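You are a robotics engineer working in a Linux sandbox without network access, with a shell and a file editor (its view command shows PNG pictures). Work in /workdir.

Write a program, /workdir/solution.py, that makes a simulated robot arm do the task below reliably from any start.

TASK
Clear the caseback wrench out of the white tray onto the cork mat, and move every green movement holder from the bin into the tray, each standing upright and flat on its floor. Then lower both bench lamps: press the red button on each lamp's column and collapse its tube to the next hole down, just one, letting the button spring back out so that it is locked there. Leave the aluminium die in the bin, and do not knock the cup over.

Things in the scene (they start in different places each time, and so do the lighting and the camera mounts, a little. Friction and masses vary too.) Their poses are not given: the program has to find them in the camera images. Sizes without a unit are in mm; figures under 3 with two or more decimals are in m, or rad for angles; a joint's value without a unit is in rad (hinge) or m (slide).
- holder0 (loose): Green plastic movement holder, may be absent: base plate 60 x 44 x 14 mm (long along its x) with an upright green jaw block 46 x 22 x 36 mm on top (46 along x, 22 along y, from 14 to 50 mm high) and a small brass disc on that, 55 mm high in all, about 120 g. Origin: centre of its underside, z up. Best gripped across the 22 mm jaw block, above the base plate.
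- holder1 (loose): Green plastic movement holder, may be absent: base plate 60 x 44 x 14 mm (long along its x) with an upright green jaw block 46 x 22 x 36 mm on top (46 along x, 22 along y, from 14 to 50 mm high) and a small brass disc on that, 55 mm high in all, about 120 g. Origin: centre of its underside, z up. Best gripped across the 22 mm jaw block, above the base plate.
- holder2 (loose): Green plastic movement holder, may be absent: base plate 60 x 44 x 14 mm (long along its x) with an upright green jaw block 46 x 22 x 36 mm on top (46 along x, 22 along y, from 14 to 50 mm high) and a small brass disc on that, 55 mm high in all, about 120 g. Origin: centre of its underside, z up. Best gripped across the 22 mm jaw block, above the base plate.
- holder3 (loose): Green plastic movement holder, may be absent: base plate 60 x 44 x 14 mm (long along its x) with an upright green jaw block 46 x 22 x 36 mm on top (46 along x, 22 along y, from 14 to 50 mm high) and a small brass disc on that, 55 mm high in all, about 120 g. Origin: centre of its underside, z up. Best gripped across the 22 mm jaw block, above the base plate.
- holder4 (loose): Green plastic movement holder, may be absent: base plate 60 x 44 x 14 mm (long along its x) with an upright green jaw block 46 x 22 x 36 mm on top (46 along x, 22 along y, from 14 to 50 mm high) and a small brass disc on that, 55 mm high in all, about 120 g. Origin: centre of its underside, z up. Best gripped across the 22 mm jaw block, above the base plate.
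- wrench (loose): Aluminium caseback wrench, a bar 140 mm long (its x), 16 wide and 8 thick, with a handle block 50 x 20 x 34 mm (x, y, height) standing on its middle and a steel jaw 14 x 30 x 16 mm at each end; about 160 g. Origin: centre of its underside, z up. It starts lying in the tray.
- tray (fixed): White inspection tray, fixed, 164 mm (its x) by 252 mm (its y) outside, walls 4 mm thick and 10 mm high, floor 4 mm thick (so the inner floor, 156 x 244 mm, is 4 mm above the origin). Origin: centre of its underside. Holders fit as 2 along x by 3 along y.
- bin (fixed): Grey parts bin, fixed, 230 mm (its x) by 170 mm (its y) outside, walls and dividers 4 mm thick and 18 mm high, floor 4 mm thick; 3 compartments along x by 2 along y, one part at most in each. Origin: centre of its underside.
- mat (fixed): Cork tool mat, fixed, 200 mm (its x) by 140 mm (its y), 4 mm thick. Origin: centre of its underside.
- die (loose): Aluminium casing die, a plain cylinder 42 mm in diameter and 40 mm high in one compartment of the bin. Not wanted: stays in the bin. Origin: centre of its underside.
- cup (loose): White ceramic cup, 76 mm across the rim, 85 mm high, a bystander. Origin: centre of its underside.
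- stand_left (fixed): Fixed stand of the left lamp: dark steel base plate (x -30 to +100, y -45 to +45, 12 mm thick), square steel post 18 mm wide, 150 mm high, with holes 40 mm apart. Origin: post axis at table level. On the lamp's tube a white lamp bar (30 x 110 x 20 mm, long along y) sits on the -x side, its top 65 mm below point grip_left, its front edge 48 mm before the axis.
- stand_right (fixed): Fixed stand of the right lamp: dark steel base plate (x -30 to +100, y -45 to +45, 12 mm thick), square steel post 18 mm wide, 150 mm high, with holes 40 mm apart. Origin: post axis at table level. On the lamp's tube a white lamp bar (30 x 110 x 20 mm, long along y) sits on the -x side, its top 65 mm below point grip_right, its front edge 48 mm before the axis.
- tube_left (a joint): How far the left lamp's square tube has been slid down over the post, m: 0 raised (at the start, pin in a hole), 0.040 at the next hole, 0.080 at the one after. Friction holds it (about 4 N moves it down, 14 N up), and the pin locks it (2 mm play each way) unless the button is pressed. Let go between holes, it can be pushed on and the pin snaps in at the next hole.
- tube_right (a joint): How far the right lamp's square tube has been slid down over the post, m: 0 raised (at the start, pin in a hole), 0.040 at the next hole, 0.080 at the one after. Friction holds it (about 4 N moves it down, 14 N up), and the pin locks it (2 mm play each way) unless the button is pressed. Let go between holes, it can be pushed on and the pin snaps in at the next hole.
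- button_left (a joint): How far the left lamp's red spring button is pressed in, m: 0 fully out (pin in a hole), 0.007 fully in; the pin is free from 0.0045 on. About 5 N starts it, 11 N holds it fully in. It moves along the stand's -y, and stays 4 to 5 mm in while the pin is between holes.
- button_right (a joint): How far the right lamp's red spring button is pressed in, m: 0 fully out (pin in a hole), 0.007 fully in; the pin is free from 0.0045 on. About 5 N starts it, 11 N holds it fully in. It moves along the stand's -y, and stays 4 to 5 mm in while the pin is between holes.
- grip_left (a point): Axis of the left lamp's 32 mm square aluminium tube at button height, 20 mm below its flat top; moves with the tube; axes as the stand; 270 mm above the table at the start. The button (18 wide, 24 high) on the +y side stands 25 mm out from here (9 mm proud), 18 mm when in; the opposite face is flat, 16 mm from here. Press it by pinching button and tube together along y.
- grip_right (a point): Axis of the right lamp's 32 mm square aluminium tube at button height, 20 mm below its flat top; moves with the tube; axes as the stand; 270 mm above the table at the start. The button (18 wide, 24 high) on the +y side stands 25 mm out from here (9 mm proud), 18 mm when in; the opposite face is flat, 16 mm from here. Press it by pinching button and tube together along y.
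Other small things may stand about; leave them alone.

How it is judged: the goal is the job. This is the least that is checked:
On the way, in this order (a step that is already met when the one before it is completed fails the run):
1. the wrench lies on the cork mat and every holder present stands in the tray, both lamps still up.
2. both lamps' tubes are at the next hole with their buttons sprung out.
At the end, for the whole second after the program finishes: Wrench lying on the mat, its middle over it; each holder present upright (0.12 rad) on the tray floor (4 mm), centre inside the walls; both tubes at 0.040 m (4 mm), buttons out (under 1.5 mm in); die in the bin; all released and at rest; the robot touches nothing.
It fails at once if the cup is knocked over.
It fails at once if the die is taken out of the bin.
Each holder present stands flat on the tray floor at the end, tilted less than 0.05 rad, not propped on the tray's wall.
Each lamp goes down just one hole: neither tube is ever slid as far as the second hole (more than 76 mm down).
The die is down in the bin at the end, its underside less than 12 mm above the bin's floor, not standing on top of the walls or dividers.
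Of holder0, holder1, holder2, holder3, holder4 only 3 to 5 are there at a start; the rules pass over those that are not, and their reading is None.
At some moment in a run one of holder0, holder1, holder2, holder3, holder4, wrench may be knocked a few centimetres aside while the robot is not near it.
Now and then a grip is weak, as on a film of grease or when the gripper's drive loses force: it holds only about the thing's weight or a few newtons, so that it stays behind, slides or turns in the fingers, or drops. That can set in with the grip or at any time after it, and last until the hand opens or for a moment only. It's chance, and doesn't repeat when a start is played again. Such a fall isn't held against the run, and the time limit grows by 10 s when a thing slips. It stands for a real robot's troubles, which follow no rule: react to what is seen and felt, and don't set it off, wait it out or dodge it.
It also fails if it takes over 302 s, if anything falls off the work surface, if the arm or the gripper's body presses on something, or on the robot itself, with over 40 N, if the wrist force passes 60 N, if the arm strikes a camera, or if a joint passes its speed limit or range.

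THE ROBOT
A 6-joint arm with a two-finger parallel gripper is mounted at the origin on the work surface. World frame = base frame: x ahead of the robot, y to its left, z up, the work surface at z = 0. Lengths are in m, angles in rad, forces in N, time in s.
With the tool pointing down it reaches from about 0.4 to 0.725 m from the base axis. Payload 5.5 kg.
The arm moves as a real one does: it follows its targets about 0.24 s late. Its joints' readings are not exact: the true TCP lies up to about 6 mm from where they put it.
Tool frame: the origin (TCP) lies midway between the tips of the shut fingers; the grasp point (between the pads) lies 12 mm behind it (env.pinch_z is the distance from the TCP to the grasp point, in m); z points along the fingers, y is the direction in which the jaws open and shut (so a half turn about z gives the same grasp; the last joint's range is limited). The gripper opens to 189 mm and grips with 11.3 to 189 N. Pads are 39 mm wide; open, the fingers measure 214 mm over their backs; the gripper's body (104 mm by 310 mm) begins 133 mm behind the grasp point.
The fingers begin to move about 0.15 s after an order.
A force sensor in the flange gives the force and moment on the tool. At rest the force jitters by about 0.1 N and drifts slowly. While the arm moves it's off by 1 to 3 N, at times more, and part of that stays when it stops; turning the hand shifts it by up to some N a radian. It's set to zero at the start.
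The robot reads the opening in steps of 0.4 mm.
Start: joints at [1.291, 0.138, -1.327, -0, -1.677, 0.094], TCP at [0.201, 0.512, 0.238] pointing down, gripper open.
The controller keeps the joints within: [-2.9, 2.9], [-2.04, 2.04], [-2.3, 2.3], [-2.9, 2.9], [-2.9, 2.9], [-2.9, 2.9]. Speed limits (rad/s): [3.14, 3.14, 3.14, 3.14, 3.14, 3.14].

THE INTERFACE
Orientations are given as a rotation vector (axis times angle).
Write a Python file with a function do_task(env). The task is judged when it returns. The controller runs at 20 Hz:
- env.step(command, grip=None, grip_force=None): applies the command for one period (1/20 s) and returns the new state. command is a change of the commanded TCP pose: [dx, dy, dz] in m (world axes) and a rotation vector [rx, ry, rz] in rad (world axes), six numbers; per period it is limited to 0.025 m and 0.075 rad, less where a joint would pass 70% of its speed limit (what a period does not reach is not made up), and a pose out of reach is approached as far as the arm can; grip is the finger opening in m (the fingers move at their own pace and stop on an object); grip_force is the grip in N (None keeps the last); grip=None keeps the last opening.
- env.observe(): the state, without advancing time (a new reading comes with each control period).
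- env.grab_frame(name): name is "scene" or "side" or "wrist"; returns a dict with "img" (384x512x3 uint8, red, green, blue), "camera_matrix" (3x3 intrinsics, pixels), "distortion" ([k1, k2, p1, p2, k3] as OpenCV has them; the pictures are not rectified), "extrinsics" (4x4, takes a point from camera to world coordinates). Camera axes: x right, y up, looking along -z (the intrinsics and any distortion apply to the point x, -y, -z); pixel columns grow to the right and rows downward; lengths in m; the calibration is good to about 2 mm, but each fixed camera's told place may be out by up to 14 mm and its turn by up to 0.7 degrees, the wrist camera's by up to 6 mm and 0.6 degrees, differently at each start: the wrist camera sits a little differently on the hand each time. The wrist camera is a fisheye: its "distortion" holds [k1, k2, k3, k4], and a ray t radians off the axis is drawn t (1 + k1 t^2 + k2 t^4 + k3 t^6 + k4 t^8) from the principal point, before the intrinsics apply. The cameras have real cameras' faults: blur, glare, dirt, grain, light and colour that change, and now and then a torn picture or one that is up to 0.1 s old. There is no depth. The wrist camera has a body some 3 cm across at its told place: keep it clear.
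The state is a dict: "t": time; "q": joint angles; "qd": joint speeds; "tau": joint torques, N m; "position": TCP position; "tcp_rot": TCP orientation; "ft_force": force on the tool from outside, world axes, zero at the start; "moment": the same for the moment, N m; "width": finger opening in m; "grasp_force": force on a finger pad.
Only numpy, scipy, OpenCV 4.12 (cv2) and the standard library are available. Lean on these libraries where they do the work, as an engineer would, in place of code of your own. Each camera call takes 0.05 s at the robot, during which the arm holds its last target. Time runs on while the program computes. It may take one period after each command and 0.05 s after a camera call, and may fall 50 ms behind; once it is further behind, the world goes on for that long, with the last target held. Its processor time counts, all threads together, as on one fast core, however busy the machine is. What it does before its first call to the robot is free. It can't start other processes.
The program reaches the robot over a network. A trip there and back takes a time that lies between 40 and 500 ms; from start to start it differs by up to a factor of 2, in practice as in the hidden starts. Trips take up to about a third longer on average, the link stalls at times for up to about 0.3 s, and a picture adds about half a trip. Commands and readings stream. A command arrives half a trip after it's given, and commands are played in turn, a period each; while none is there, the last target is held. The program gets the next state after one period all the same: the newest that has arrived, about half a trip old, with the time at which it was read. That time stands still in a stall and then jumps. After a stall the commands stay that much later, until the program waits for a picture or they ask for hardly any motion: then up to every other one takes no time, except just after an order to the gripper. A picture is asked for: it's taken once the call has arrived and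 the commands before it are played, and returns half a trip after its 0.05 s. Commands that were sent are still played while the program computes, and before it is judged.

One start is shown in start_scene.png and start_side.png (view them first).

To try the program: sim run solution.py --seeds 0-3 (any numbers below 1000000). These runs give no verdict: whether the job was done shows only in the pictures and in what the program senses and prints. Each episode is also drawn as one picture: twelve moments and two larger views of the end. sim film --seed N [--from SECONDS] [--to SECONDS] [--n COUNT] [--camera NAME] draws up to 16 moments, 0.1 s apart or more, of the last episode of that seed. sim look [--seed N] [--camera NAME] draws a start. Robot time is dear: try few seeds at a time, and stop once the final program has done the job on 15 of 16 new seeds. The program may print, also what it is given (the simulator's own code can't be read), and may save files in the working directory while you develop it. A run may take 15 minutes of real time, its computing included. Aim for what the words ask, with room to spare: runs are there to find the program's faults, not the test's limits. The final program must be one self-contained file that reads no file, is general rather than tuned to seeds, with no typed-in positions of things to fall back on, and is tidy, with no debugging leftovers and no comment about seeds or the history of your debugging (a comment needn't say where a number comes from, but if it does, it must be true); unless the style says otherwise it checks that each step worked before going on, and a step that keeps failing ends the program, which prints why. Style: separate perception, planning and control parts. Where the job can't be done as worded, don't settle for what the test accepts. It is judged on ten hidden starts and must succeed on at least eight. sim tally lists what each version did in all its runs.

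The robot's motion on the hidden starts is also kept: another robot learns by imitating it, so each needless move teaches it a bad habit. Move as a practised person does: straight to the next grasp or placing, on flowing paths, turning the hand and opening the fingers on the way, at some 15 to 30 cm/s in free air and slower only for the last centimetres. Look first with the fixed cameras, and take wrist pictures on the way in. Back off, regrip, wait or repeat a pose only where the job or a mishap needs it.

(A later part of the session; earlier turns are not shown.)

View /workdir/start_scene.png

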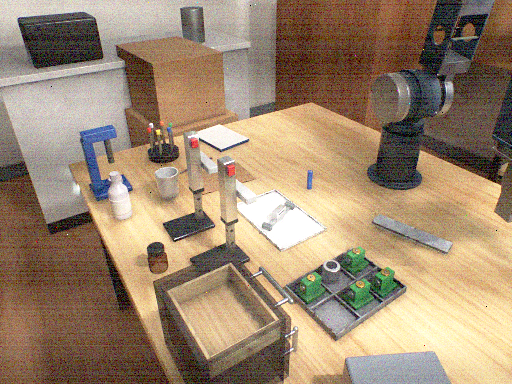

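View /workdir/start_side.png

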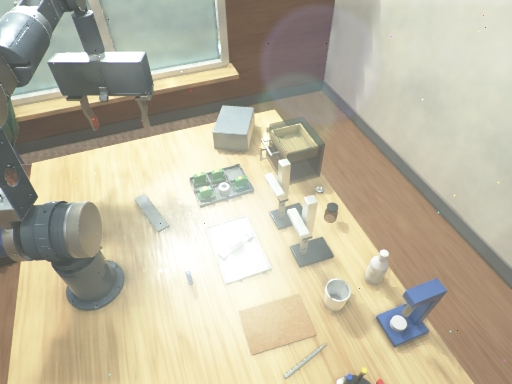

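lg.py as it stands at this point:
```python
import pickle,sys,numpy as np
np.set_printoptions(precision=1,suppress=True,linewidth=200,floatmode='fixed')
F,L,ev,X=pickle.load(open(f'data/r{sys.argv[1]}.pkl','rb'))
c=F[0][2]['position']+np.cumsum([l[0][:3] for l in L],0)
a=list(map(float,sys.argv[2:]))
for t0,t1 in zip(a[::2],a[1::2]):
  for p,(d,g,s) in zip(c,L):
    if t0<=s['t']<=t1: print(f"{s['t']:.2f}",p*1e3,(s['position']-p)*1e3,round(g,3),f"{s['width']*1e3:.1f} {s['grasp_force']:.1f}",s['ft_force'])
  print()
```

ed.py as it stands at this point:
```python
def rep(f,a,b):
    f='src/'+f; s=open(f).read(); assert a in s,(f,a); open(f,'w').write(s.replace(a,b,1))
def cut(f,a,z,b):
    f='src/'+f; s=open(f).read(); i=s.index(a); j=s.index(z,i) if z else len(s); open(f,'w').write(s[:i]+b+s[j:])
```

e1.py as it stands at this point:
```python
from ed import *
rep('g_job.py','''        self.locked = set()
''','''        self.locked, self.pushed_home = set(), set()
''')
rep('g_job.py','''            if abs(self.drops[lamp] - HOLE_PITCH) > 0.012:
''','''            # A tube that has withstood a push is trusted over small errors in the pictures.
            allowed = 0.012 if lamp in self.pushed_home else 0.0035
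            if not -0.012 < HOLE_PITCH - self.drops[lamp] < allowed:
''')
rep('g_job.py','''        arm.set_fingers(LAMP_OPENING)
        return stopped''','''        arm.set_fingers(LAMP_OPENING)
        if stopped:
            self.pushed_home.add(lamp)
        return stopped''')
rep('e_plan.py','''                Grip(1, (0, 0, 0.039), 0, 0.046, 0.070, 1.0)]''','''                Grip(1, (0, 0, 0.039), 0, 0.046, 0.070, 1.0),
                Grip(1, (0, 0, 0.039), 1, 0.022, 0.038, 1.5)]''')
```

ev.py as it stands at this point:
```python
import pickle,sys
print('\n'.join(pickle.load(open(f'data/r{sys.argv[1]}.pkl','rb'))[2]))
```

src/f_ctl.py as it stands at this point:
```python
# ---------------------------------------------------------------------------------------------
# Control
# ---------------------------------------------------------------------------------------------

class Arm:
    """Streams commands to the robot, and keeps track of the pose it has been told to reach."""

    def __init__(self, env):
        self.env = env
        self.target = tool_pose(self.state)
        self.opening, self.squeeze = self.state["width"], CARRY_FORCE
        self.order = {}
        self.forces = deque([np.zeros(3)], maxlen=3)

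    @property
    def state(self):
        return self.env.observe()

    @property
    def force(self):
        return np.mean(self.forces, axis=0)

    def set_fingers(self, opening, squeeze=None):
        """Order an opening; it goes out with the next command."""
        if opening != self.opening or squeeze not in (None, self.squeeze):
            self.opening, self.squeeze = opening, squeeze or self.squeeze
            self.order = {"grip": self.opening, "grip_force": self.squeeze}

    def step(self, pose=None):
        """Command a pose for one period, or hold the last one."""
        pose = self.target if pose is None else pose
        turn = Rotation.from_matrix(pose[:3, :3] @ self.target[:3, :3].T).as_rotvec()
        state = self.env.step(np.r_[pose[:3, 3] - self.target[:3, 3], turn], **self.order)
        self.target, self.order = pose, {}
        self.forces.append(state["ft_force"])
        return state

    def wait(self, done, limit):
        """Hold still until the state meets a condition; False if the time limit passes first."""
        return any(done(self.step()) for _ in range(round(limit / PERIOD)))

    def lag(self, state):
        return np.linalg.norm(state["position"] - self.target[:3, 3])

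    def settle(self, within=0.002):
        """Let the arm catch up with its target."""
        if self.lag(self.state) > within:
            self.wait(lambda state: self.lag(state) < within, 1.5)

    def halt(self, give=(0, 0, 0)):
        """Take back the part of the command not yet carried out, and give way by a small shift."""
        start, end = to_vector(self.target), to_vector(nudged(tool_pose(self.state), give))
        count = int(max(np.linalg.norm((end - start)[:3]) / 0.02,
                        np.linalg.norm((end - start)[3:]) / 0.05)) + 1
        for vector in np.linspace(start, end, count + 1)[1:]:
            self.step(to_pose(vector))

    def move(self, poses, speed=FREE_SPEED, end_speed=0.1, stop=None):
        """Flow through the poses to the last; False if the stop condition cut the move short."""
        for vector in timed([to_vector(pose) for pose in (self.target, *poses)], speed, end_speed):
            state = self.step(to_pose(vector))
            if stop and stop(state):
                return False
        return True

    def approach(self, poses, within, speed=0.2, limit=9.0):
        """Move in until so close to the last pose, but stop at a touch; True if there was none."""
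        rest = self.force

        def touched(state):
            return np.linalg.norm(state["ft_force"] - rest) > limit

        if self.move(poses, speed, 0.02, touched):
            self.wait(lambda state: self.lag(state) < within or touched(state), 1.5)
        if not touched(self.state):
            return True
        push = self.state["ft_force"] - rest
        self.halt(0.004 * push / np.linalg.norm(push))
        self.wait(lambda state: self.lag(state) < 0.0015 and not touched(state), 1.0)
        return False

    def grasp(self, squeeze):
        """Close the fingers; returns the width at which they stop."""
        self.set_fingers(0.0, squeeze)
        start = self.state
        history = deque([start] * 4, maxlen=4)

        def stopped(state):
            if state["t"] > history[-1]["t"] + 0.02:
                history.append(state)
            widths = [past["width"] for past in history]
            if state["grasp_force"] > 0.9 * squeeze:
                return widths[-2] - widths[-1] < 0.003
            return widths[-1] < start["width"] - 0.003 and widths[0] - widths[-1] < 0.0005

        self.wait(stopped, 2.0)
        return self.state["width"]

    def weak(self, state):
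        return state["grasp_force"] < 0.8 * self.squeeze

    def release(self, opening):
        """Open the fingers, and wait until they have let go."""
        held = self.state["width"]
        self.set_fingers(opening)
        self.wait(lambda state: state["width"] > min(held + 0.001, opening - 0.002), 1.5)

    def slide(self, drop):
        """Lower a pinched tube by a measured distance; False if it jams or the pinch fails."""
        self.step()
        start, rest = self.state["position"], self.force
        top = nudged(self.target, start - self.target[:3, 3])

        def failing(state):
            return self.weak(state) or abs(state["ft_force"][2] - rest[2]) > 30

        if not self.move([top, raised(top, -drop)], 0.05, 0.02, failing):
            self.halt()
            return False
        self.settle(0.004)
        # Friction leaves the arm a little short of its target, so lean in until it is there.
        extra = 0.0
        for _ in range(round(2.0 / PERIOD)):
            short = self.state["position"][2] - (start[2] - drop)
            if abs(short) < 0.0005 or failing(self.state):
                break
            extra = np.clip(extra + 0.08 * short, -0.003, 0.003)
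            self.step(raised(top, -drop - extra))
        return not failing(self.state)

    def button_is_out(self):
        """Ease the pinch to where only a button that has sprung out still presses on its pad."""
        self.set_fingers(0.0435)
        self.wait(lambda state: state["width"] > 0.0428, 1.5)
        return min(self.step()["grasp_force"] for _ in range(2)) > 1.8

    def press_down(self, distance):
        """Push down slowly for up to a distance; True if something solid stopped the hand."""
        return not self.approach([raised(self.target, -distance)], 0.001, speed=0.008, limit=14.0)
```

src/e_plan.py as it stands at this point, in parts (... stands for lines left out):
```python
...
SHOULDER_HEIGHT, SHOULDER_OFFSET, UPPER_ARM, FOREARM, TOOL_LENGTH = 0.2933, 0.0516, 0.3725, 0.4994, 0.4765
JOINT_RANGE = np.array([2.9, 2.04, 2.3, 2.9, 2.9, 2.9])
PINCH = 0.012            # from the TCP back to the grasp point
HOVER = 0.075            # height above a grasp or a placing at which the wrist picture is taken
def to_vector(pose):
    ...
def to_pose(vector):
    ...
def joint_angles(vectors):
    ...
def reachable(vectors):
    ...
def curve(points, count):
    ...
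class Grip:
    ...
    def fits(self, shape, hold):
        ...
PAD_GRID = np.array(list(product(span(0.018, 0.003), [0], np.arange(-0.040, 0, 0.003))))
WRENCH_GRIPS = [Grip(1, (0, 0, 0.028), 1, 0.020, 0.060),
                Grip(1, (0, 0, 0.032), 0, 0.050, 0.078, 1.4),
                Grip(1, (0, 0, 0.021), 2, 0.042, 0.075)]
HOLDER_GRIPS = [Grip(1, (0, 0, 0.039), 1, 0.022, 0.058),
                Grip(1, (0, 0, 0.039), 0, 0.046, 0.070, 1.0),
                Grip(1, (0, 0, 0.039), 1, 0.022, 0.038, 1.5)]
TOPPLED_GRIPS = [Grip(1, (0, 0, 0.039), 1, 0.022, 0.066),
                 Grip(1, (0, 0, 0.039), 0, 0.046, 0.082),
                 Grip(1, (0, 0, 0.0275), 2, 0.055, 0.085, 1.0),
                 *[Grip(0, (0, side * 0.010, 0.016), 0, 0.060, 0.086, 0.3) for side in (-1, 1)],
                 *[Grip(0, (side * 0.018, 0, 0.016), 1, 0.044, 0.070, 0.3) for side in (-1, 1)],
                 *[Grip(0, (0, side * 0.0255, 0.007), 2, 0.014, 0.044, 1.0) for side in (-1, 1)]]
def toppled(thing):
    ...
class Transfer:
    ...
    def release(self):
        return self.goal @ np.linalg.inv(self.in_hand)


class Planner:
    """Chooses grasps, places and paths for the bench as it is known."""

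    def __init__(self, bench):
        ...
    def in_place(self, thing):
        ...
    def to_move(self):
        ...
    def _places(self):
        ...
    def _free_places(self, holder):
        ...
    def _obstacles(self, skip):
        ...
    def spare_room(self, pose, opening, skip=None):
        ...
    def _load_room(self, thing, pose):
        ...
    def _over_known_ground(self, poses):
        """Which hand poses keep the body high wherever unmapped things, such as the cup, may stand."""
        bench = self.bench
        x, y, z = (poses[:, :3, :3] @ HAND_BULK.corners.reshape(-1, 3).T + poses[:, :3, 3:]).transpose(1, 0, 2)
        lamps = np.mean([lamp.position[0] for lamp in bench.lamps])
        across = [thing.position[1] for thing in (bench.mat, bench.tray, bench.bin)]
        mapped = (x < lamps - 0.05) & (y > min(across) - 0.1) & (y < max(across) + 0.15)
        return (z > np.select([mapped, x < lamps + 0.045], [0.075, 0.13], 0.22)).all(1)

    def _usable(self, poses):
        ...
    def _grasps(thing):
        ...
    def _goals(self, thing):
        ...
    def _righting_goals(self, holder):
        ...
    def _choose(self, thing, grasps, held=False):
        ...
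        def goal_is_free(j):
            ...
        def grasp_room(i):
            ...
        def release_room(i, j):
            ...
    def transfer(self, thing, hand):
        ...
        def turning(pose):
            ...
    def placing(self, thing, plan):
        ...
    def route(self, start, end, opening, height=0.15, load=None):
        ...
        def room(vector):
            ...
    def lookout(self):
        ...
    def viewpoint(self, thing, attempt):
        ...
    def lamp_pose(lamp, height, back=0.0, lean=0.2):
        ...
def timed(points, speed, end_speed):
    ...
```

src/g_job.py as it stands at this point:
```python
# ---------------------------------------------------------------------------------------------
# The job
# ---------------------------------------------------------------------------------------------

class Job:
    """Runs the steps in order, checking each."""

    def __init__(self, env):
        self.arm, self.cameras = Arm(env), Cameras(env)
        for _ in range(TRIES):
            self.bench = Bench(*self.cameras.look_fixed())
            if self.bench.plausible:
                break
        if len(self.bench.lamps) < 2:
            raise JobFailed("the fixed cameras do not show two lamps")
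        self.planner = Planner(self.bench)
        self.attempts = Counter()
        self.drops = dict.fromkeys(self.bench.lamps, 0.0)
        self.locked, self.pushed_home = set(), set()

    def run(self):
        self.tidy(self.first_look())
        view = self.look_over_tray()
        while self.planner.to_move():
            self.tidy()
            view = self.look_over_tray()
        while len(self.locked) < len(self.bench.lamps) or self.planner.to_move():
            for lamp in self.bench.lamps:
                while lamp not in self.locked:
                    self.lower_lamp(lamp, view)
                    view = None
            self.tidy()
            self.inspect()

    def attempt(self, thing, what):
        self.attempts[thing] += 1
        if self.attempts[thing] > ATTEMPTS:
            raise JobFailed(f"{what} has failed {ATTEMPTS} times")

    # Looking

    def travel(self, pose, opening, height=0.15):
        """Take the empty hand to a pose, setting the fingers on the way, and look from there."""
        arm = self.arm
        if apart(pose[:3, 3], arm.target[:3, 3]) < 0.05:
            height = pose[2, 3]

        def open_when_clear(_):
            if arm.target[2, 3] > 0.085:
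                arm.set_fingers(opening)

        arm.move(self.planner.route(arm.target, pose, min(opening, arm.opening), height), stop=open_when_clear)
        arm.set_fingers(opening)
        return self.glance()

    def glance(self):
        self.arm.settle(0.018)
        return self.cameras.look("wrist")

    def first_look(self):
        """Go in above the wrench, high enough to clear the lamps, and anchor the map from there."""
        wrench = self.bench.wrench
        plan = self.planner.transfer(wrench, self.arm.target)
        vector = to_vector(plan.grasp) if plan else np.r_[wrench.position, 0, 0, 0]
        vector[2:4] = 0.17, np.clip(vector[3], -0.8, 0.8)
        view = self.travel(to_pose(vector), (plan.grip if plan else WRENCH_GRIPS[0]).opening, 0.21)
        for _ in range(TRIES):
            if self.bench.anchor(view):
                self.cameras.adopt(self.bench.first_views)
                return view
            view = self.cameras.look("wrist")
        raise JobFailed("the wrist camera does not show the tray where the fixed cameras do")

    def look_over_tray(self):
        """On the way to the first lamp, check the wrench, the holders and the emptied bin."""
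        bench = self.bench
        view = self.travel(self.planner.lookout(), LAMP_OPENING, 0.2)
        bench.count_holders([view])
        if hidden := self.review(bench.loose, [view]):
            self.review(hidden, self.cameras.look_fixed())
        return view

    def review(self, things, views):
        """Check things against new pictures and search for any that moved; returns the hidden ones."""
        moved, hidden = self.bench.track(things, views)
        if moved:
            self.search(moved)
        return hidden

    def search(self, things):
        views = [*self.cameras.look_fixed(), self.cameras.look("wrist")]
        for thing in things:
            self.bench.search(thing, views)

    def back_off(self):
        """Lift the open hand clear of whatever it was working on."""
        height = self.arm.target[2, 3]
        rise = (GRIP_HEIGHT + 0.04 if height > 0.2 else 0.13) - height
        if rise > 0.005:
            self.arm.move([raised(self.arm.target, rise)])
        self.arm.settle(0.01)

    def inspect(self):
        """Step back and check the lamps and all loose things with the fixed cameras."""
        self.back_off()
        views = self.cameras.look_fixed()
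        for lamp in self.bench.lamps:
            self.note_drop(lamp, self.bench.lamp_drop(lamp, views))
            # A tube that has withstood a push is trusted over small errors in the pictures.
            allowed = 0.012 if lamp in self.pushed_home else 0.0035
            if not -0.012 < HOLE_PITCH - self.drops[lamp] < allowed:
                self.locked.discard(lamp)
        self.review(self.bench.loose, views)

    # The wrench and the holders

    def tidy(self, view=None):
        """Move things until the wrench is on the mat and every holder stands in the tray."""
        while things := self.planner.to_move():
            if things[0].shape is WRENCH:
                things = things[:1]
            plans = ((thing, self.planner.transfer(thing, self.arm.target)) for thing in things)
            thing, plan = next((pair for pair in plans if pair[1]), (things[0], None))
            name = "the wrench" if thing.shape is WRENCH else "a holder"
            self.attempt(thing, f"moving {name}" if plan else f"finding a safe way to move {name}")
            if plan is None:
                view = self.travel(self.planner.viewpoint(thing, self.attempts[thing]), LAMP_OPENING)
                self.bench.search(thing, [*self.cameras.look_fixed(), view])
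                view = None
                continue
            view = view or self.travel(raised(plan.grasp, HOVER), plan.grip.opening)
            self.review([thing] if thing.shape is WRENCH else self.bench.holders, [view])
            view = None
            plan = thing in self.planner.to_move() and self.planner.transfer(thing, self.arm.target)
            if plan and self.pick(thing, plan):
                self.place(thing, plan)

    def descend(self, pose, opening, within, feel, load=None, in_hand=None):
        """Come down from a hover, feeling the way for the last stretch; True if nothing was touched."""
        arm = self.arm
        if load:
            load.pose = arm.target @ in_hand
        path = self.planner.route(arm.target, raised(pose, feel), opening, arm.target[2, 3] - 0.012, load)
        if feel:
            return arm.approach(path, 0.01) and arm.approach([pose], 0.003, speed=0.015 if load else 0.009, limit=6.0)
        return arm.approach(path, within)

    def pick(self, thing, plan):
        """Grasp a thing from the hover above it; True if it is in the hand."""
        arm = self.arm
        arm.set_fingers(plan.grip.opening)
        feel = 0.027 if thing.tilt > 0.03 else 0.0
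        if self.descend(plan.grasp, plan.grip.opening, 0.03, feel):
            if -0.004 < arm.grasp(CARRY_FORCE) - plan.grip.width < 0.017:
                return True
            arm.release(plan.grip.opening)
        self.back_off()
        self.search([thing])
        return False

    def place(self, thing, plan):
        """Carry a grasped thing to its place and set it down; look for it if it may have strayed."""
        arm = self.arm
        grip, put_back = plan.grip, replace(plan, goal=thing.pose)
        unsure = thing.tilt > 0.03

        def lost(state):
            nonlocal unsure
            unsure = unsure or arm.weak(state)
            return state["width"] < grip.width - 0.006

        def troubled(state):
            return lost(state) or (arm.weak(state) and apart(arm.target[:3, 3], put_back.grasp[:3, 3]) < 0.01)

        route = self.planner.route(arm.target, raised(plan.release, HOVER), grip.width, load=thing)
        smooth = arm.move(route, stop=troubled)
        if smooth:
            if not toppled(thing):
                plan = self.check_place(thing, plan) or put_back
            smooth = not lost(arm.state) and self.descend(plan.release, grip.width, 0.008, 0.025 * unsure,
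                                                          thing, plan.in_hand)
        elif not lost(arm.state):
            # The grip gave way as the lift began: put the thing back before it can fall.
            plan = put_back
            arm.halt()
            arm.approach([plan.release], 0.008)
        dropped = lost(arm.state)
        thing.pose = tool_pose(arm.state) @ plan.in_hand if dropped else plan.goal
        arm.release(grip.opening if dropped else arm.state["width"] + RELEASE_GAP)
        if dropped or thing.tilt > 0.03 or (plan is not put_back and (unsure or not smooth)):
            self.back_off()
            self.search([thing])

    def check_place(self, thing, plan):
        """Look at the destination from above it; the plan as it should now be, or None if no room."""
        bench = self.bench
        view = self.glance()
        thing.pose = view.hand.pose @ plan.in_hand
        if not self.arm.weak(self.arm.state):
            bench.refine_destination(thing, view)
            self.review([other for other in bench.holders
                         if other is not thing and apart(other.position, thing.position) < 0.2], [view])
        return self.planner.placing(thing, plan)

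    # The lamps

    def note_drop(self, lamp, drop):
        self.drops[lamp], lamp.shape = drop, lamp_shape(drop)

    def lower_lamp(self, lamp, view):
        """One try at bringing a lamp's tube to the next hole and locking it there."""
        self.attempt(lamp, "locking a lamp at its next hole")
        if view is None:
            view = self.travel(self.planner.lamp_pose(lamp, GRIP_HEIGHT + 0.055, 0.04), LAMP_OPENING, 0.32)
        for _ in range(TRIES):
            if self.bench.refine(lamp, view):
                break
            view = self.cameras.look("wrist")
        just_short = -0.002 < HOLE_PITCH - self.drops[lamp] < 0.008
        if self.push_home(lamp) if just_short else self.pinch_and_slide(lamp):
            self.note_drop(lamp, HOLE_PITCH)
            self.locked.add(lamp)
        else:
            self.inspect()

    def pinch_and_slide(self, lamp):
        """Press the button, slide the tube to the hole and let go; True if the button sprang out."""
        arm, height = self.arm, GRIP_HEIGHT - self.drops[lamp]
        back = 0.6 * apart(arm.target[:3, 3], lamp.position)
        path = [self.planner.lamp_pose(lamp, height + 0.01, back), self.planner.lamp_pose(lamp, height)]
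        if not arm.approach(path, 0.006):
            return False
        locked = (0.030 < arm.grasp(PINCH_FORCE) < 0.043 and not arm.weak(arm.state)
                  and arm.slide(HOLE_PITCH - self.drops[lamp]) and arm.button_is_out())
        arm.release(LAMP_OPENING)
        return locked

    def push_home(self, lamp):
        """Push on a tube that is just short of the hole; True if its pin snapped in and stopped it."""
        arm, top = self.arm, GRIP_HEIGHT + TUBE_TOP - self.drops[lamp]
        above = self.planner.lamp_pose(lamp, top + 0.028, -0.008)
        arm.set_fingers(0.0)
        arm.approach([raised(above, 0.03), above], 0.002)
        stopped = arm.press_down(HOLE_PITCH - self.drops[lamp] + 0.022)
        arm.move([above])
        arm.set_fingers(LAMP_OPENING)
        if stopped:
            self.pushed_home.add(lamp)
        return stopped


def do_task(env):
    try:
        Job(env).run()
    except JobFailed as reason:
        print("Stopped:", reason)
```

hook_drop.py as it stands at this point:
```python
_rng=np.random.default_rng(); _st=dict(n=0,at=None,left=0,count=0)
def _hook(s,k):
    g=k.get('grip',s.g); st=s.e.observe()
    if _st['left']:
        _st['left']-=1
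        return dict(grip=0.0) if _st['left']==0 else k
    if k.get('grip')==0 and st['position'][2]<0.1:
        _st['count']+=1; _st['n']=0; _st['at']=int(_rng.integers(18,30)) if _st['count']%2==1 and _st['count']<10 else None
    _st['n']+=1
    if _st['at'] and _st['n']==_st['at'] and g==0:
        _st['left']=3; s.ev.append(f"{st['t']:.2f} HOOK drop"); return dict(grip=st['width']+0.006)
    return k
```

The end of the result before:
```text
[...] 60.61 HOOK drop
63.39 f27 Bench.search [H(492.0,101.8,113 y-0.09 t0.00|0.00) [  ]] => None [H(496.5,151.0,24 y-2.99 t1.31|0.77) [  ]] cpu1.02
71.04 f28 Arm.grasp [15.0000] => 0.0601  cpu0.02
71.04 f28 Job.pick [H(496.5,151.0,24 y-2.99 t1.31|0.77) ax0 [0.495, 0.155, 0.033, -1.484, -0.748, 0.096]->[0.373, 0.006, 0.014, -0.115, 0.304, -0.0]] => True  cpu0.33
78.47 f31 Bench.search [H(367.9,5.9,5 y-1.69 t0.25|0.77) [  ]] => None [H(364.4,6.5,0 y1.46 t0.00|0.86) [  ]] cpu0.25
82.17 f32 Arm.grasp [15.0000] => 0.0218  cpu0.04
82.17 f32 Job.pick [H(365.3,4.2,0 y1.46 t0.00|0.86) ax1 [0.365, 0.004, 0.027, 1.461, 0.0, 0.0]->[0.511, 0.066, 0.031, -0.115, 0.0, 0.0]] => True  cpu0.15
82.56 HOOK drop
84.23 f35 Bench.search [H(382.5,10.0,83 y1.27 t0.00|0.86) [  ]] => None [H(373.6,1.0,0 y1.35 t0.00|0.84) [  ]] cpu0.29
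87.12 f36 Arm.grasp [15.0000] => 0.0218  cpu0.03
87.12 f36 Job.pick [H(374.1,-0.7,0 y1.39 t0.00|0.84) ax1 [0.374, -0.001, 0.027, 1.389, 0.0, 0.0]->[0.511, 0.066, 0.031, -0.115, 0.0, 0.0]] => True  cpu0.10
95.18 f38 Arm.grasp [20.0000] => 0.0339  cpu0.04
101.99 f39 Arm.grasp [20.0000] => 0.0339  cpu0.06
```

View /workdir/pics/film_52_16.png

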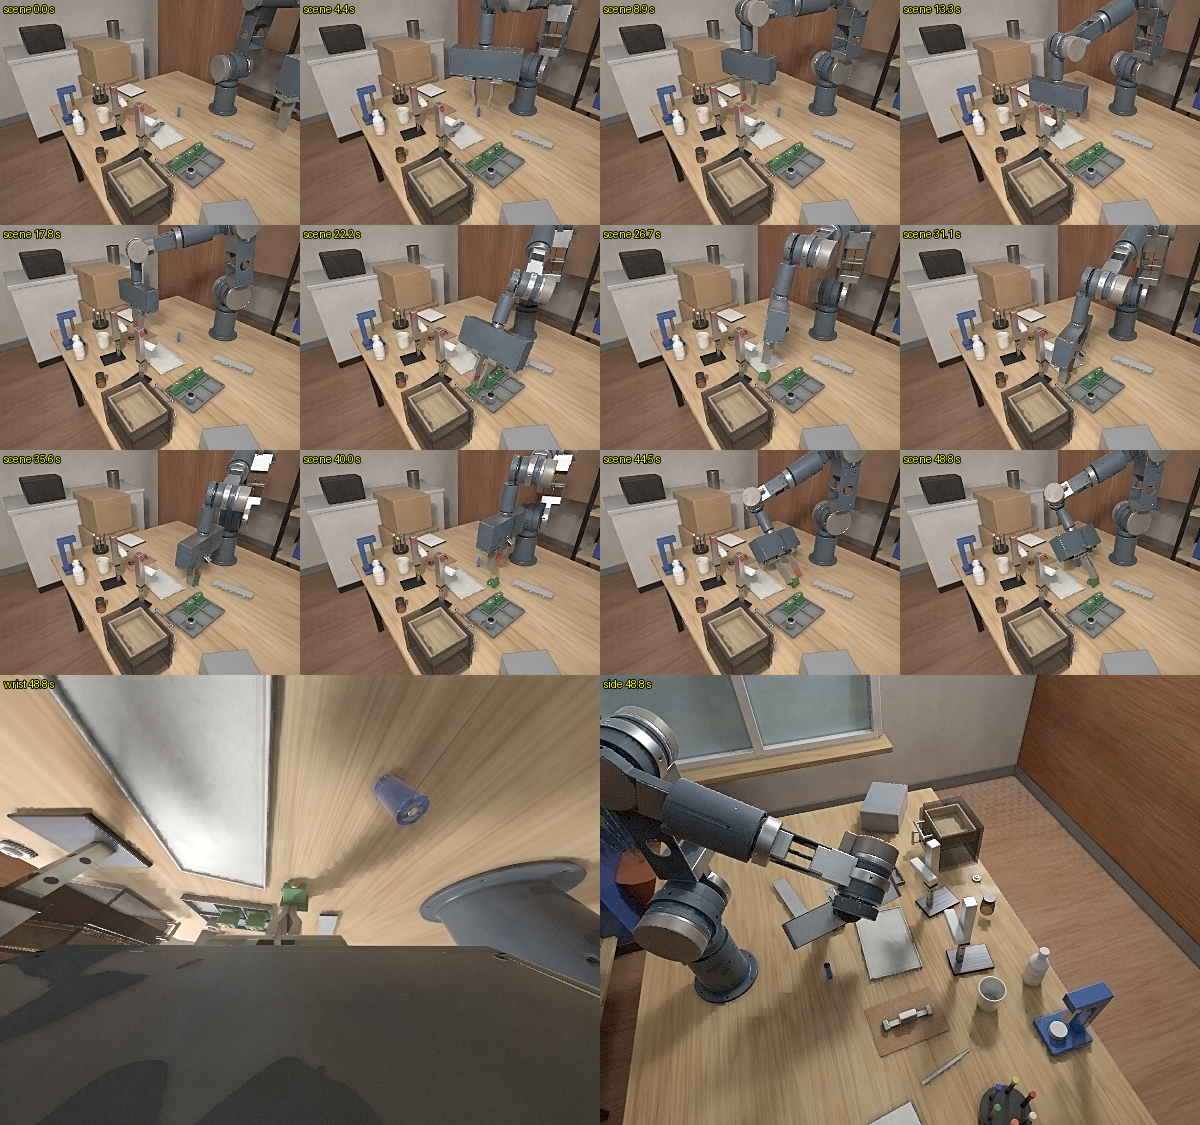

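```bash
cd /workdir && cat > t13.py <<'E'
import pickle,numpy as np,sys
for s in sys.argv[1:]:
    F,L,ev,X=pickle.load(open(f'data/r{s}.pkl','rb'))
    i=3
    while i<len(L)-2:
        if all(l[1]==0 and 0.1<l[2]['grasp_force']<11 and l[2]['width']>0.01 for l in L[i:i+3]):
            print(s,round(L[i][2]['t'],2),' '.join(f"{l[2]['width']*1e3:.0f}/{l[2]['grasp_force']:.1f}/z{l[2]['position'][2]*1e3:.0f}" for l in L[i-3:i+22])); i+=40
        i+=1
E
python3 t13.py 0 1 2 3 6 7 10 11 15 16; python3 lg.py 15 48.9 50.6
```

```text
0 32.05 22/14.6/z32 22/14.6/z32 22/14.9/z32 22/10.6/z32 22/10.4/z32 22/10.4/z32 22/10.4/z32 22/10.4/z32 22/10.4/z32 22/10.4/z32 22/10.4/z32 22/10.4/z37 22/10.4/z42 22/10.4/z52 15/0.0/z62 5/0.0/z74 2/0.0/z84 0/0.0/z98 0/0.0/z105 0/0.0/z116 0/0.0/z121 0/0.0/z130 0/0.0/z135 5/0.0/z138 15/0.0/z140
0 55.42 22/15.0/z32 22/15.0/z32 22/14.9/z32 22/3.4/z32 22/2.9/z32 22/2.8/z32 22/2.8/z32 22/2.8/z32 22/2.8/z32 22/2.8/z32 22/2.8/z32 22/2.8/z32 22/2.8/z32 23/0.0/z32 30/0.0/z32 40/0.0/z32 42/0.0/z32 43/0.0/z32 44/0.0/z32 44/0.0/z32 44/0.0/z32 44/0.0/z32 44/0.0/z34 44/0.0/z38 44/0.0/z43
6 44.73 22/18.0/z32 22/18.0/z32 22/13.7/z32 22/4.6/z32 22/2.7/z32 22/2.7/z31 22/2.6/z31 22/2.6/z31 22/2.6/z31 22/2.6/z31 22/2.5/z31 22/2.6/z32 22/2.6/z33 22/2.6/z39 22/2.6/z46 22/2.0/z57 9/0.0/z68 4/0.0/z77 1/0.0/z87 1/0.0/z94 0/0.0/z107 0/0.0/z111 0/0.0/z122 0/0.0/z132 3/0.0/z135
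15 49.43 22/15.0/z32 22/15.0/z32 22/15.0/z32 22/3.6/z32 22/2.7/z32 22/2.7/z32 22/2.7/z32 22/2.7/z32 22/2.7/z32 22/2.7/z32 22/2.7/z32 22/2.7/z32 22/2.7/z32 24/0.0/z32 30/0.0/z32 41/0.0/z32 43/0.0/z32 43/0.0/z32 44/0.0/z32 44/0.0/z32 44/0.0/z32 44/0.0/z32 44/0.0/z32 44/0.0/z35 44/0.0/z42
48.93 [585.6 304.5  31.0] [0.3 0.1 5.9] 0.0 58.1 0.0 [ 0.3 -1.2  0.5]
48.98 [585.6 304.5  31.0] [0.3 0.1 4.2] 0.0 58.1 0.0 [ 0.8 -1.5 -0.3]
49.04 [585.6 304.5  31.0] [0.3 0.1 2.9] 0.0 58.1 0.0 [ 0.5 -1.7  0.5]
49.08 [585.6 304.5  31.0] [0.2 0.1 2.3] 0.0 56.9 0.0 [ 1.3 -2.3  0.8]
49.12 [585.6 304.5  31.0] [0.1 0.4 1.7] 0.0 48.0 0.0 [ 1.1 -1.5  0.1]
49.18 [585.6 304.5  31.0] [0.0 0.4 1.2] 0.0 32.8 0.0 [ 1.3 -1.6  0.0]
49.24 [585.6 304.5  31.0] [0.0 0.4 1.0] 0.0 21.8 13.7 [ 1.3 -2.2  1.7]
49.27 [585.6 304.5  31.0] [0.1 0.3 0.9] 0.0 21.8 15.0 [ 1.0 -2.8  4.9]
49.33 [585.6 304.5  32.4] [ 0.0  0.4 -0.5] 0.0 21.8 15.0 [ 0.8 -3.0  5.8]
49.38 [585.6 304.5  34.5] [ 0.1  0.4 -2.6] 0.0 21.8 15.0 [ 1.2 -1.6  1.6]
49.43 [585.6 304.3  38.6] [ 0.1  0.5 -6.9] 0.0 21.8 3.6 [ 1.1 -2.1  0.5]
49.49 [585.7 304.9  31.7] [ 0.0 -0.1 -0.1] 0.0 21.8 2.7 [ 1.2 -2.2  0.5]
49.52 [585.6 304.7  31.4] [0.0 0.2 0.3] 0.0 21.8 2.7 [ 1.2 -2.3  0.7]
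49.58 [585.6 304.5  31.0] [0.1 0.3 0.7] 0.0 21.8 2.7 [ 1.2 -2.3  0.7]
49.64 [585.6 304.5  31.0] [0.1 0.4 0.7] 0.0 21.8 2.7 [ 1.0 -2.5  1.0]
49.67 [585.6 304.5  31.0] [0.0 0.4 0.6] 0.044 21.8 2.7 [ 1.2 -2.4  0.7]
49.73 [585.6 304.5  31.0] [0.1 0.4 0.7] 0.044 21.8 2.7 [ 1.3 -2.2  0.5]
49.77 [585.6 304.5  31.0] [0.1 0.4 0.7] 0.044 21.8 2.7 [ 0.9 -2.3  0.6]
49.83 [585.6 304.5  31.0] [0.1 0.4 0.7] 0.044 21.8 2.7 [ 0.8 -2.4  0.6]
49.88 [585.6 304.5  31.0] [0.1 0.4 0.7] 0.044 21.8 2.7 [ 1.1 -2.3  0.6]
49.93 [585.6 304.5  31.0] [0.1 0.4 0.7] 0.044 24.2 0.0 [ 1.1 -1.6  0.6]
49.97 [585.6 304.5  32.1] [ 0.1  0.4 -0.4] 0.044 30.4 0.0 [ 0.9 -2.0  0.3]
50.03 [585.6 304.5  34.1] [ 0.1  0.4 -2.4] 0.044 40.6 0.0 [ 0.9 -1.6  0.7]
50.08 [585.6 304.5  37.9] [ 0.1  0.4 -6.3] 0.044 42.5 0.0 [ 1.0 -2.1  0.5]
50.13 [585.6 304.5  43.3] [  0.1   0.4 -11.6] 0.044 43.3 0.0 [ 1.1 -1.6  0.7]
50.18 [585.6 304.5  50.1] [  0.1   0.4 -18.5] 0.044 43.7 0.0 [ 0.8 -2.1  0.7]
50.21 [585.6 304.5  58.6] [  0.0   0.4 -26.9] 0.044 43.7 0.0 [ 1.1 -1.5  0.6]
50.26 [585.6 304.5  68.5] [ -0.2   0.2 -36.9] 0.044 43.7 0.0 [ 1.6 -0.9  0.7]
50.33 [585.6 304.5  78.4] [ -2.1  -1.0 -46.8] 0.044 43.7 0.0 [ 1.5 -1.4  0.2]
50.38 [585.6 304.5  86.9] [ -3.5  -1.8 -54.6] 0.044 43.7 0.0 [ 0.0 -2.5 -3.5]
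50.42 [585.6 304.5  93.8] [ -4.0  -2.2 -59.1] 0.058 43.7 0.0 [-0.2 -2.6 -3.3]
50.48 [585.6 304.5  99.1] [ -3.4  -1.8 -57.0] 0.058 43.7 0.0 [ 0.9 -2.1 -2.1]
50.53 [585.6 304.5 102.9] [ -2.5  -1.3 -53.1] 0.058 43.7 0.0 [ 1.1 -2.0 -1.0]
50.58 [585.6 304.5 105.2] [ -1.8  -0.7 -46.9] 0.058 43.7 0.0 [ 1.9 -2.1 -0.2]
```

```bash
cd /workdir && cat > e1.py <<'E'
from ed import *
rep('f_ctl.py','''        self.order = {}
        self.forces''','''        self.order = {}
        self.load_width, self.slipped = 0.0, False
        self.forces''')
rep('f_ctl.py','''        self.forces.append(state["ft_force"])
''','''        self.forces.append(state["ft_force"])
        self.slipped = self.slipped or (self.load_width > 0 and self.weak(state))
''')
cut('f_ctl.py','    def halt(','    def move(','''    def halt(self, pose):
        """Take back the commands that are under way, so that the hand comes to rest at a pose."""
        start, end = to_vector(self.target), to_vector(pose)
        count = int(max(np.linalg.norm((end - start)[:3]) / 0.02,
                        np.linalg.norm((end - start)[3:]) / 0.05)) + 1
        for vector in np.linspace(start, end, count + 1)[1:]:
            self.step(to_pose(vector))

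''')
cut('f_ctl.py','    def approach(','    def grasp(','''    def approach(self, poses, within, speed=0.2, limit=9.0):
        """Move in until so close to the last pose; False if a touch or a lost load stops the hand."""
        rest = self.force

        def touched(state):
            return np.linalg.norm(state["ft_force"] - rest) > limit

        def stop(state):
            return touched(state) or self.lost(state)

        if self.move(poses, speed, 0.02, stop):
            self.wait(lambda state: self.lag(state) < within or stop(state), 1.5)
        state = self.state
        if self.lost(state):
            self.halt(raised(tool_pose(state), 0.01))
        elif touched(state):
            push = state["ft_force"] - rest
            self.halt(nudged(tool_pose(state), 0.004 * push / np.linalg.norm(push)))
            self.wait(lambda state: self.lag(state) < 0.0015 and not touched(state), 1.0)
        return not stop(state)

''')
rep('f_ctl.py','''    def weak(self, state):
        return state["grasp_force"] < 0.8 * self.squeeze
''','''    def take(self, width):
        """Grasp a load of a known width and keep watch on it; False if the fingers miss it."""
        found = -0.004 < self.grasp(CARRY_FORCE) - width < 0.017
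        self.load_width, self.slipped = width * found, False
        return found

    def weak(self, state):
        return state["grasp_force"] < 0.8 * self.squeeze

    def lost(self, state):
        return state["width"] < self.load_width - 0.006
''')
rep('f_ctl.py','''        held = self.state["width"]
''','''        held, self.load_width = self.state["width"], 0.0
''')
rep('f_ctl.py','            self.halt()\n','            self.halt(tool_pose(self.state))\n')
rep('e_plan.py','''        return self.goal @ np.linalg.inv(self.in_hand)
''','''        return self.goal @ np.linalg.inv(self.in_hand)


def plunge(hand, thing):
    """How far a hand around a thing must rise for its shut fingers to clear it."""
    return thing.corners[..., 2].max() + 0.011 - Thing(hand_shape(0.0), hand).corners[..., 2].min()
''')
cut('g_job.py','    def descend(','    def check_place(','''    def descend(self, pose, opening, within, load=None):
        """Come down from a hover; True if nothing stopped the hand."""
        start = self.arm.target
        return self.arm.approach(self.planner.route(start, pose, opening, start[2, 3] - 0.012, load), within)

    def pick(self, thing, plan):
        """Grasp a thing from the hover above it, by feel if it leans; True if it is in the hand."""
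        arm, grip = self.arm, plan.grip
        arm.set_fingers(grip.opening)
        if thing.tilt > 0.03:
            there = (self.descend(raised(plan.grasp, 0.027), grip.opening, 0.01)
                     and arm.approach([plan.grasp], 0.003, speed=0.009, limit=6.0))
        else:
            there = self.descend(plan.grasp, grip.opening, 0.03)
        if there and arm.take(grip.width):
            return True
        arm.release(grip.opening)
        self.back_off()
        self.search([thing])
        return False

    def place(self, thing, plan):
        """Carry a grasped thing to its place and set it down; look for it if it may have strayed."""
        arm, grip = self.arm, plan.grip
        put_back = replace(plan, goal=thing.pose)

        def troubled(state):
            return arm.lost(state) or (arm.slipped and apart(arm.target[:3, 3], plan.grasp[:3, 3]) < 0.01)

        route = self.planner.route(arm.target, raised(plan.release, HOVER), grip.width, load=thing)
        if arm.move(route, stop=troubled):
            leaning = thing.tilt > 0.03
            if not toppled(thing):
                plan = self.check_place(thing, plan) or put_back
            sure = not arm.lost(arm.state) and self.set_down(thing, plan, leaning or arm.slipped)
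        else:
            plan = put_back
            sure = not arm.lost(arm.state) and self.abandon_lift(thing, plan)
        dropped = arm.lost(arm.state)
        thing.pose = tool_pose(arm.state) @ plan.in_hand if dropped else plan.goal
        arm.release(grip.opening if dropped else arm.state["width"] + RELEASE_GAP)
        if dropped or thing.tilt > 0.03 or not sure:
            self.back_off()
            self.search([thing])

    def set_down(self, thing, plan, by_feel):
        """Lower a held thing to its goal; True if there is no doubt that it stands there."""
        arm = self.arm
        thing.pose = arm.target @ plan.in_hand
        if not by_feel:
            return self.descend(plan.release, plan.grip.width, 0.008, thing) and not arm.slipped
        above = raised(plan.release, plunge(plan.release, Thing(thing.shape, plan.goal)))
        if self.descend(above, plan.grip.width, 0.01, thing):
            arm.approach([plan.release], 0.003, speed=0.018, limit=6.0)
        return False

    def abandon_lift(self, thing, plan):
        """Put back a thing whose grip gave way as the lift began; True if it never left its place."""
        arm = self.arm
        if arm.target[2, 3] < plan.grasp[2, 3] + 0.015:
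            arm.halt(plan.grasp)
            return arm.approach([plan.grasp], 0.003)
        # The fingers may yet slide off the thing and shut, so stop where they would clear it.
        above = raised(plan.grasp, plunge(plan.grasp, thing))
        arm.halt(above)
        if not arm.wait(arm.lost, 0.8):
            arm.approach([plan.grasp], 0.003, speed=0.018, limit=6.0)
        return False

''')
rep('g_job.py','''        arm.move(self.planner.route(arm.target, pose, min(opening, arm.opening), height), stop=open_when_clear)
''','''        route = self.planner.route(arm.target, pose, min(opening, arm.opening), height)
        arm.move(route, stop=open_when_clear)
''')
rep('e_plan.py','''        x, y, z = (poses[:, :3, :3] @ HAND_BULK.corners.reshape(-1, 3).T + poses[:, :3, 3:]).transpose(1, 0, 2)
''','''        corners = poses[:, :3, :3] @ HAND_BULK.corners.reshape(-1, 3).T + poses[:, :3, 3:]
        x, y, z = corners.transpose(1, 0, 2)
''')
E
python3 e1.py; sed -i 's/_rng.integers(18,30)/_rng.choice([7,9,12,15,20,25])+10/' hook_drop.py; python3 ev.py 16 | grep -v route | cut -c1-170 | head -24;  python3 ev.py 15 | grep -v route | cut -c1-170 | sed -n 10,30p
```

```text
start [L(689.0,71.4,0 y0.25 t0.00|0.44) L(697.1,-162.3,0 y-0.11 t0.00|0.58) B(520.4,268.3,0 y0.12 t0.00|0.52) T(509.0,-23.7,0 y-0.04 t0.00|0.56) M(485.4,-294.2,0 y0.06 t0
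1.98 f2 Planner.transfer [W(511.5,-43.7,4 y0.49 t0.00|0.18) ] => ax1 [0.512, -0.044, 0.02, 0.491, 0.0, 0.0]->[0.485, -0.294, 0.02, 0.058, 0.0, 0.0]  cpu0.05
5.41 f3 Bench.anchor [] => True  cpu0.57
5.41 f3 Planner.transfer [W(502.1,-57.1,4 y0.49 t0.00|0.18) ] => ax1 [0.502, -0.057, 0.02, 0.491, 0.0, 0.0]->[0.474, -0.31, 0.02, 0.058, 0.0, 0.0]  cpu0.04
5.41 f3 Bench.sight_wrench [[]] => W(503.9,-56.4,4 y0.47 t0.00|0.28)  cpu0.02
5.41 f3 Planner.transfer [W(503.9,-56.4,4 y0.47 t0.00|0.18) ] => ax1 [0.504, -0.056, 0.02, 0.473, 0.0, 0.0]->[0.474, -0.31, 0.02, 0.058, 0.0, 0.0]  cpu0.04
6.79 f3 Arm.approach [[  ] 0.0300] => True  cpu0.06
7.35 f3 Arm.grasp [15.0000] => 0.0199  cpu0.03
7.35 f3 Job.pick [W(503.9,-56.4,4 y0.47 t0.00|0.18) ax1 [0.504, -0.056, 0.02, 0.473, 0.0, 0.0]->[0.474, -0.31, 0.02, 0.058, 0.0, 0.0]] => True  cpu0.10
7.64 HOOK drop
10.36 f6 Bench.search [W(500.6,-70.8,66 y0.45 t0.00|0.18) [  ]] => None [W(499.3,-59.2,4 y0.46 t0.00|0.19) [  ]] cpu1.62
10.36 f6 Job.place [W(503.9,-56.4,4 y0.47 t0.00|0.18) ax1 [0.504, -0.056, 0.02, 0.473, 0.0, 0.0]->[0.474, -0.31, 0.02, 0.058, 0.0, 0.0]] => None  cpu1.75
10.36 f6 Planner.transfer [W(499.3,-59.2,4 y0.46 t0.00|0.19) ] => ax1 [0.499, -0.059, 0.02, 0.457, 0.0, 0.0]->[0.474, -0.31, 0.02, 0.058, 0.0, 0.0]  cpu0.04
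11.76 f7 Bench.sight_wrench [[]] => W(497.7,-59.5,4 y0.46 t0.00|0.27)  cpu0.14
11.76 f7 Planner.transfer [W(497.7,-59.5,4 y0.46 t0.00|0.19) ] => ax1 [0.498, -0.059, 0.02, 0.461, 0.0, 0.0]->[0.474, -0.31, 0.02, 0.058, 0.0, 0.0]  cpu0.06
12.59 f7 Arm.approach [[  ] 0.0300] => True  cpu0.07
13.22 f7 Arm.grasp [15.0000] => 0.0199  cpu0.03
13.22 f7 Job.pick [W(497.7,-59.5,4 y0.46 t0.00|0.19) ax1 [0.498, -0.059, 0.02, 0.461, 0.0, 0.0]->[0.474, -0.31, 0.02, 0.058, 0.0, 0.0]] => True  cpu0.11
15.49 f8 Bench.refine [M(473.5,-310.2,0 y0.06 t0.00|0.39)  0.0240] => True [M(480.1,-306.5,0 y0.05 t0.00|0.39)  0.0240] cpu0.15
15.49 f8 Planner.placing [W(475.9,-309.6,85 y0.06 t0.00|0.19) ax1 [0.498, -0.059, 0.02, 0.461, 0.0, 0.0]->[0.474, -0.31, 0.02, 0.058, 0.0, 0.0]] => ax1 [0.474, -0.31, 0.0
16.54 f8 Arm.approach [[  ] 0.0080] => True  cpu0.07
16.89 f8 Job.place [W(497.7,-59.5,4 y0.46 t0.00|0.19) ax1 [0.498, -0.059, 0.02, 0.461, 0.0, 0.0]->[0.474, -0.31, 0.02, 0.058, 0.0, 0.0]] => None  cpu0.41
16.94 f8 Planner.transfer [H(594.1,219.8,4 y0.11 t0.00|0.00) ] => ax1 [0.599, 0.22, 0.032, 0.114, -0.4, 0.0]->[0.463, -0.056, 0.032, 1.532, -0.4, 0.0]  cpu0.14
20.12 f9 Bench.sight_holder [H(444.2,209.4,4 y0.14 t0.00|0.00) []] => None  cpu0.02
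7.87 HOOK drop
10.82 f6 Bench.search [W(496.2,-132.2,132 y0.55 t0.00|0.46) [  ]] => None [W(505.1,-93.8,7 y0.53 t0.15|0.17) [  ]] cpu3.73
10.82 f6 Job.place [W(497.1,27.5,4 y0.97 t0.00|0.46) ax1 [0.497, 0.027, 0.02, 0.974, 0.0, 0.0]->[0.493, -0.305, 0.02, 0.095, 0.0, 0.0]] => None  cpu3.90
10.82 f6 Planner.transfer [W(505.1,-93.8,7 y0.53 t0.15|0.17) ] => ax1 [0.507, -0.095, 0.026, 0.52, -0.079, 0.153]->[0.494, -0.304, 0.024, 0.095, -0.084, 0.0]  cpu0.06
12.50 f7 Bench.sight_wrench [[]] => W(504.9,-94.8,7 y0.53 t0.15|0.53)  cpu0.09
12.57 f7 Planner.transfer [W(504.9,-94.8,7 y0.53 t0.15|0.17) ] => ax1 [0.507, -0.096, 0.026, 0.521, -0.079, 0.153]->[0.494, -0.304, 0.024, 0.095, -0.084, -0.0]  cpu0.06
13.42 f7 Arm.approach [[  ] 0.0100] => True  cpu0.05
16.56 f7 Arm.approach [[] 0.0030] => True  cpu0.20
17.07 f7 Arm.grasp [15.0000] => 0.0199  cpu0.03
17.07 f7 Job.pick [W(504.9,-94.8,7 y0.53 t0.15|0.17) ax1 [0.507, -0.096, 0.026, 0.521, -0.079, 0.153]->[0.494, -0.304, 0.024, 0.095, -0.084, -0.0]] => True  cpu0.30
19.08 f8 Bench.refine [M(493.4,-304.5,0 y0.10 t0.00|0.34)  0.0240] => True [M(497.5,-301.4,0 y0.09 t0.00|0.34)  0.0240] cpu0.15
19.08 f8 Planner.placing [W(494.8,-302.4,85 y0.10 t0.00|0.17) ax1 [0.507, -0.096, 0.026, 0.521, -0.079, 0.153]->[0.494, -0.304, 0.024, 0.095, -0.084, -0.0]] => ax1 [0.494
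19.95 f8 Arm.approach [[  ] 0.0100] => True  cpu0.06
21.85 f8 Arm.approach [[] 0.0030] => True  cpu0.11
24.52 f11 Bench.search [W(497.5,-301.4,4 y0.09 t0.00|0.17) [  ]] => None [W(497.2,-299.9,4 y0.08 t0.00|0.38) [  ]] cpu1.49
24.52 f11 Job.place [W(504.9,-94.8,7 y0.53 t0.15|0.17) ax1 [0.507, -0.096, 0.026, 0.521, -0.079, 0.153]->[0.494, -0.304, 0.024, 0.095, -0.084, -0.0]] => None  cpu2.02
24.52 f11 Planner.transfer [H(584.2,219.7,4 y-0.08 t0.00|0.00) ] => ax1 [0.585, 0.22, 0.031, -0.08, -0.08, 0.0]->[0.494, -0.086, 0.031, -0.115, -0.08, 0.0]  cpu0.07
27.34 f12 Bench.sight_holder [H(435.9,234.0,4 y-0.05 t0.00|0.00) []] => None  cpu0.01
27.34 f12 Bench.sight_holder [H(584.2,219.7,4 y-0.08 t0.00|0.00) []] => H(581.9,222.8,4 y-0.07 t0.00|0.92)  cpu0.02
27.34 f12 Bench.sight_holder [H(589.1,301.0,4 y-0.02 t0.00|0.00) []] => H(588.6,305.0,4 y-0.04 t0.00|0.87)  cpu0.02
27.34 f12 Planner.transfer [H(581.9,222.8,4 y-0.07 t0.00|0.00) ] => ax1 [0.583, 0.223, 0.031, -0.073, -0.08, 0.0]->[0.494, -0.086, 0.031, -0.115, -0.08, 0.0]  cpu0.06
```

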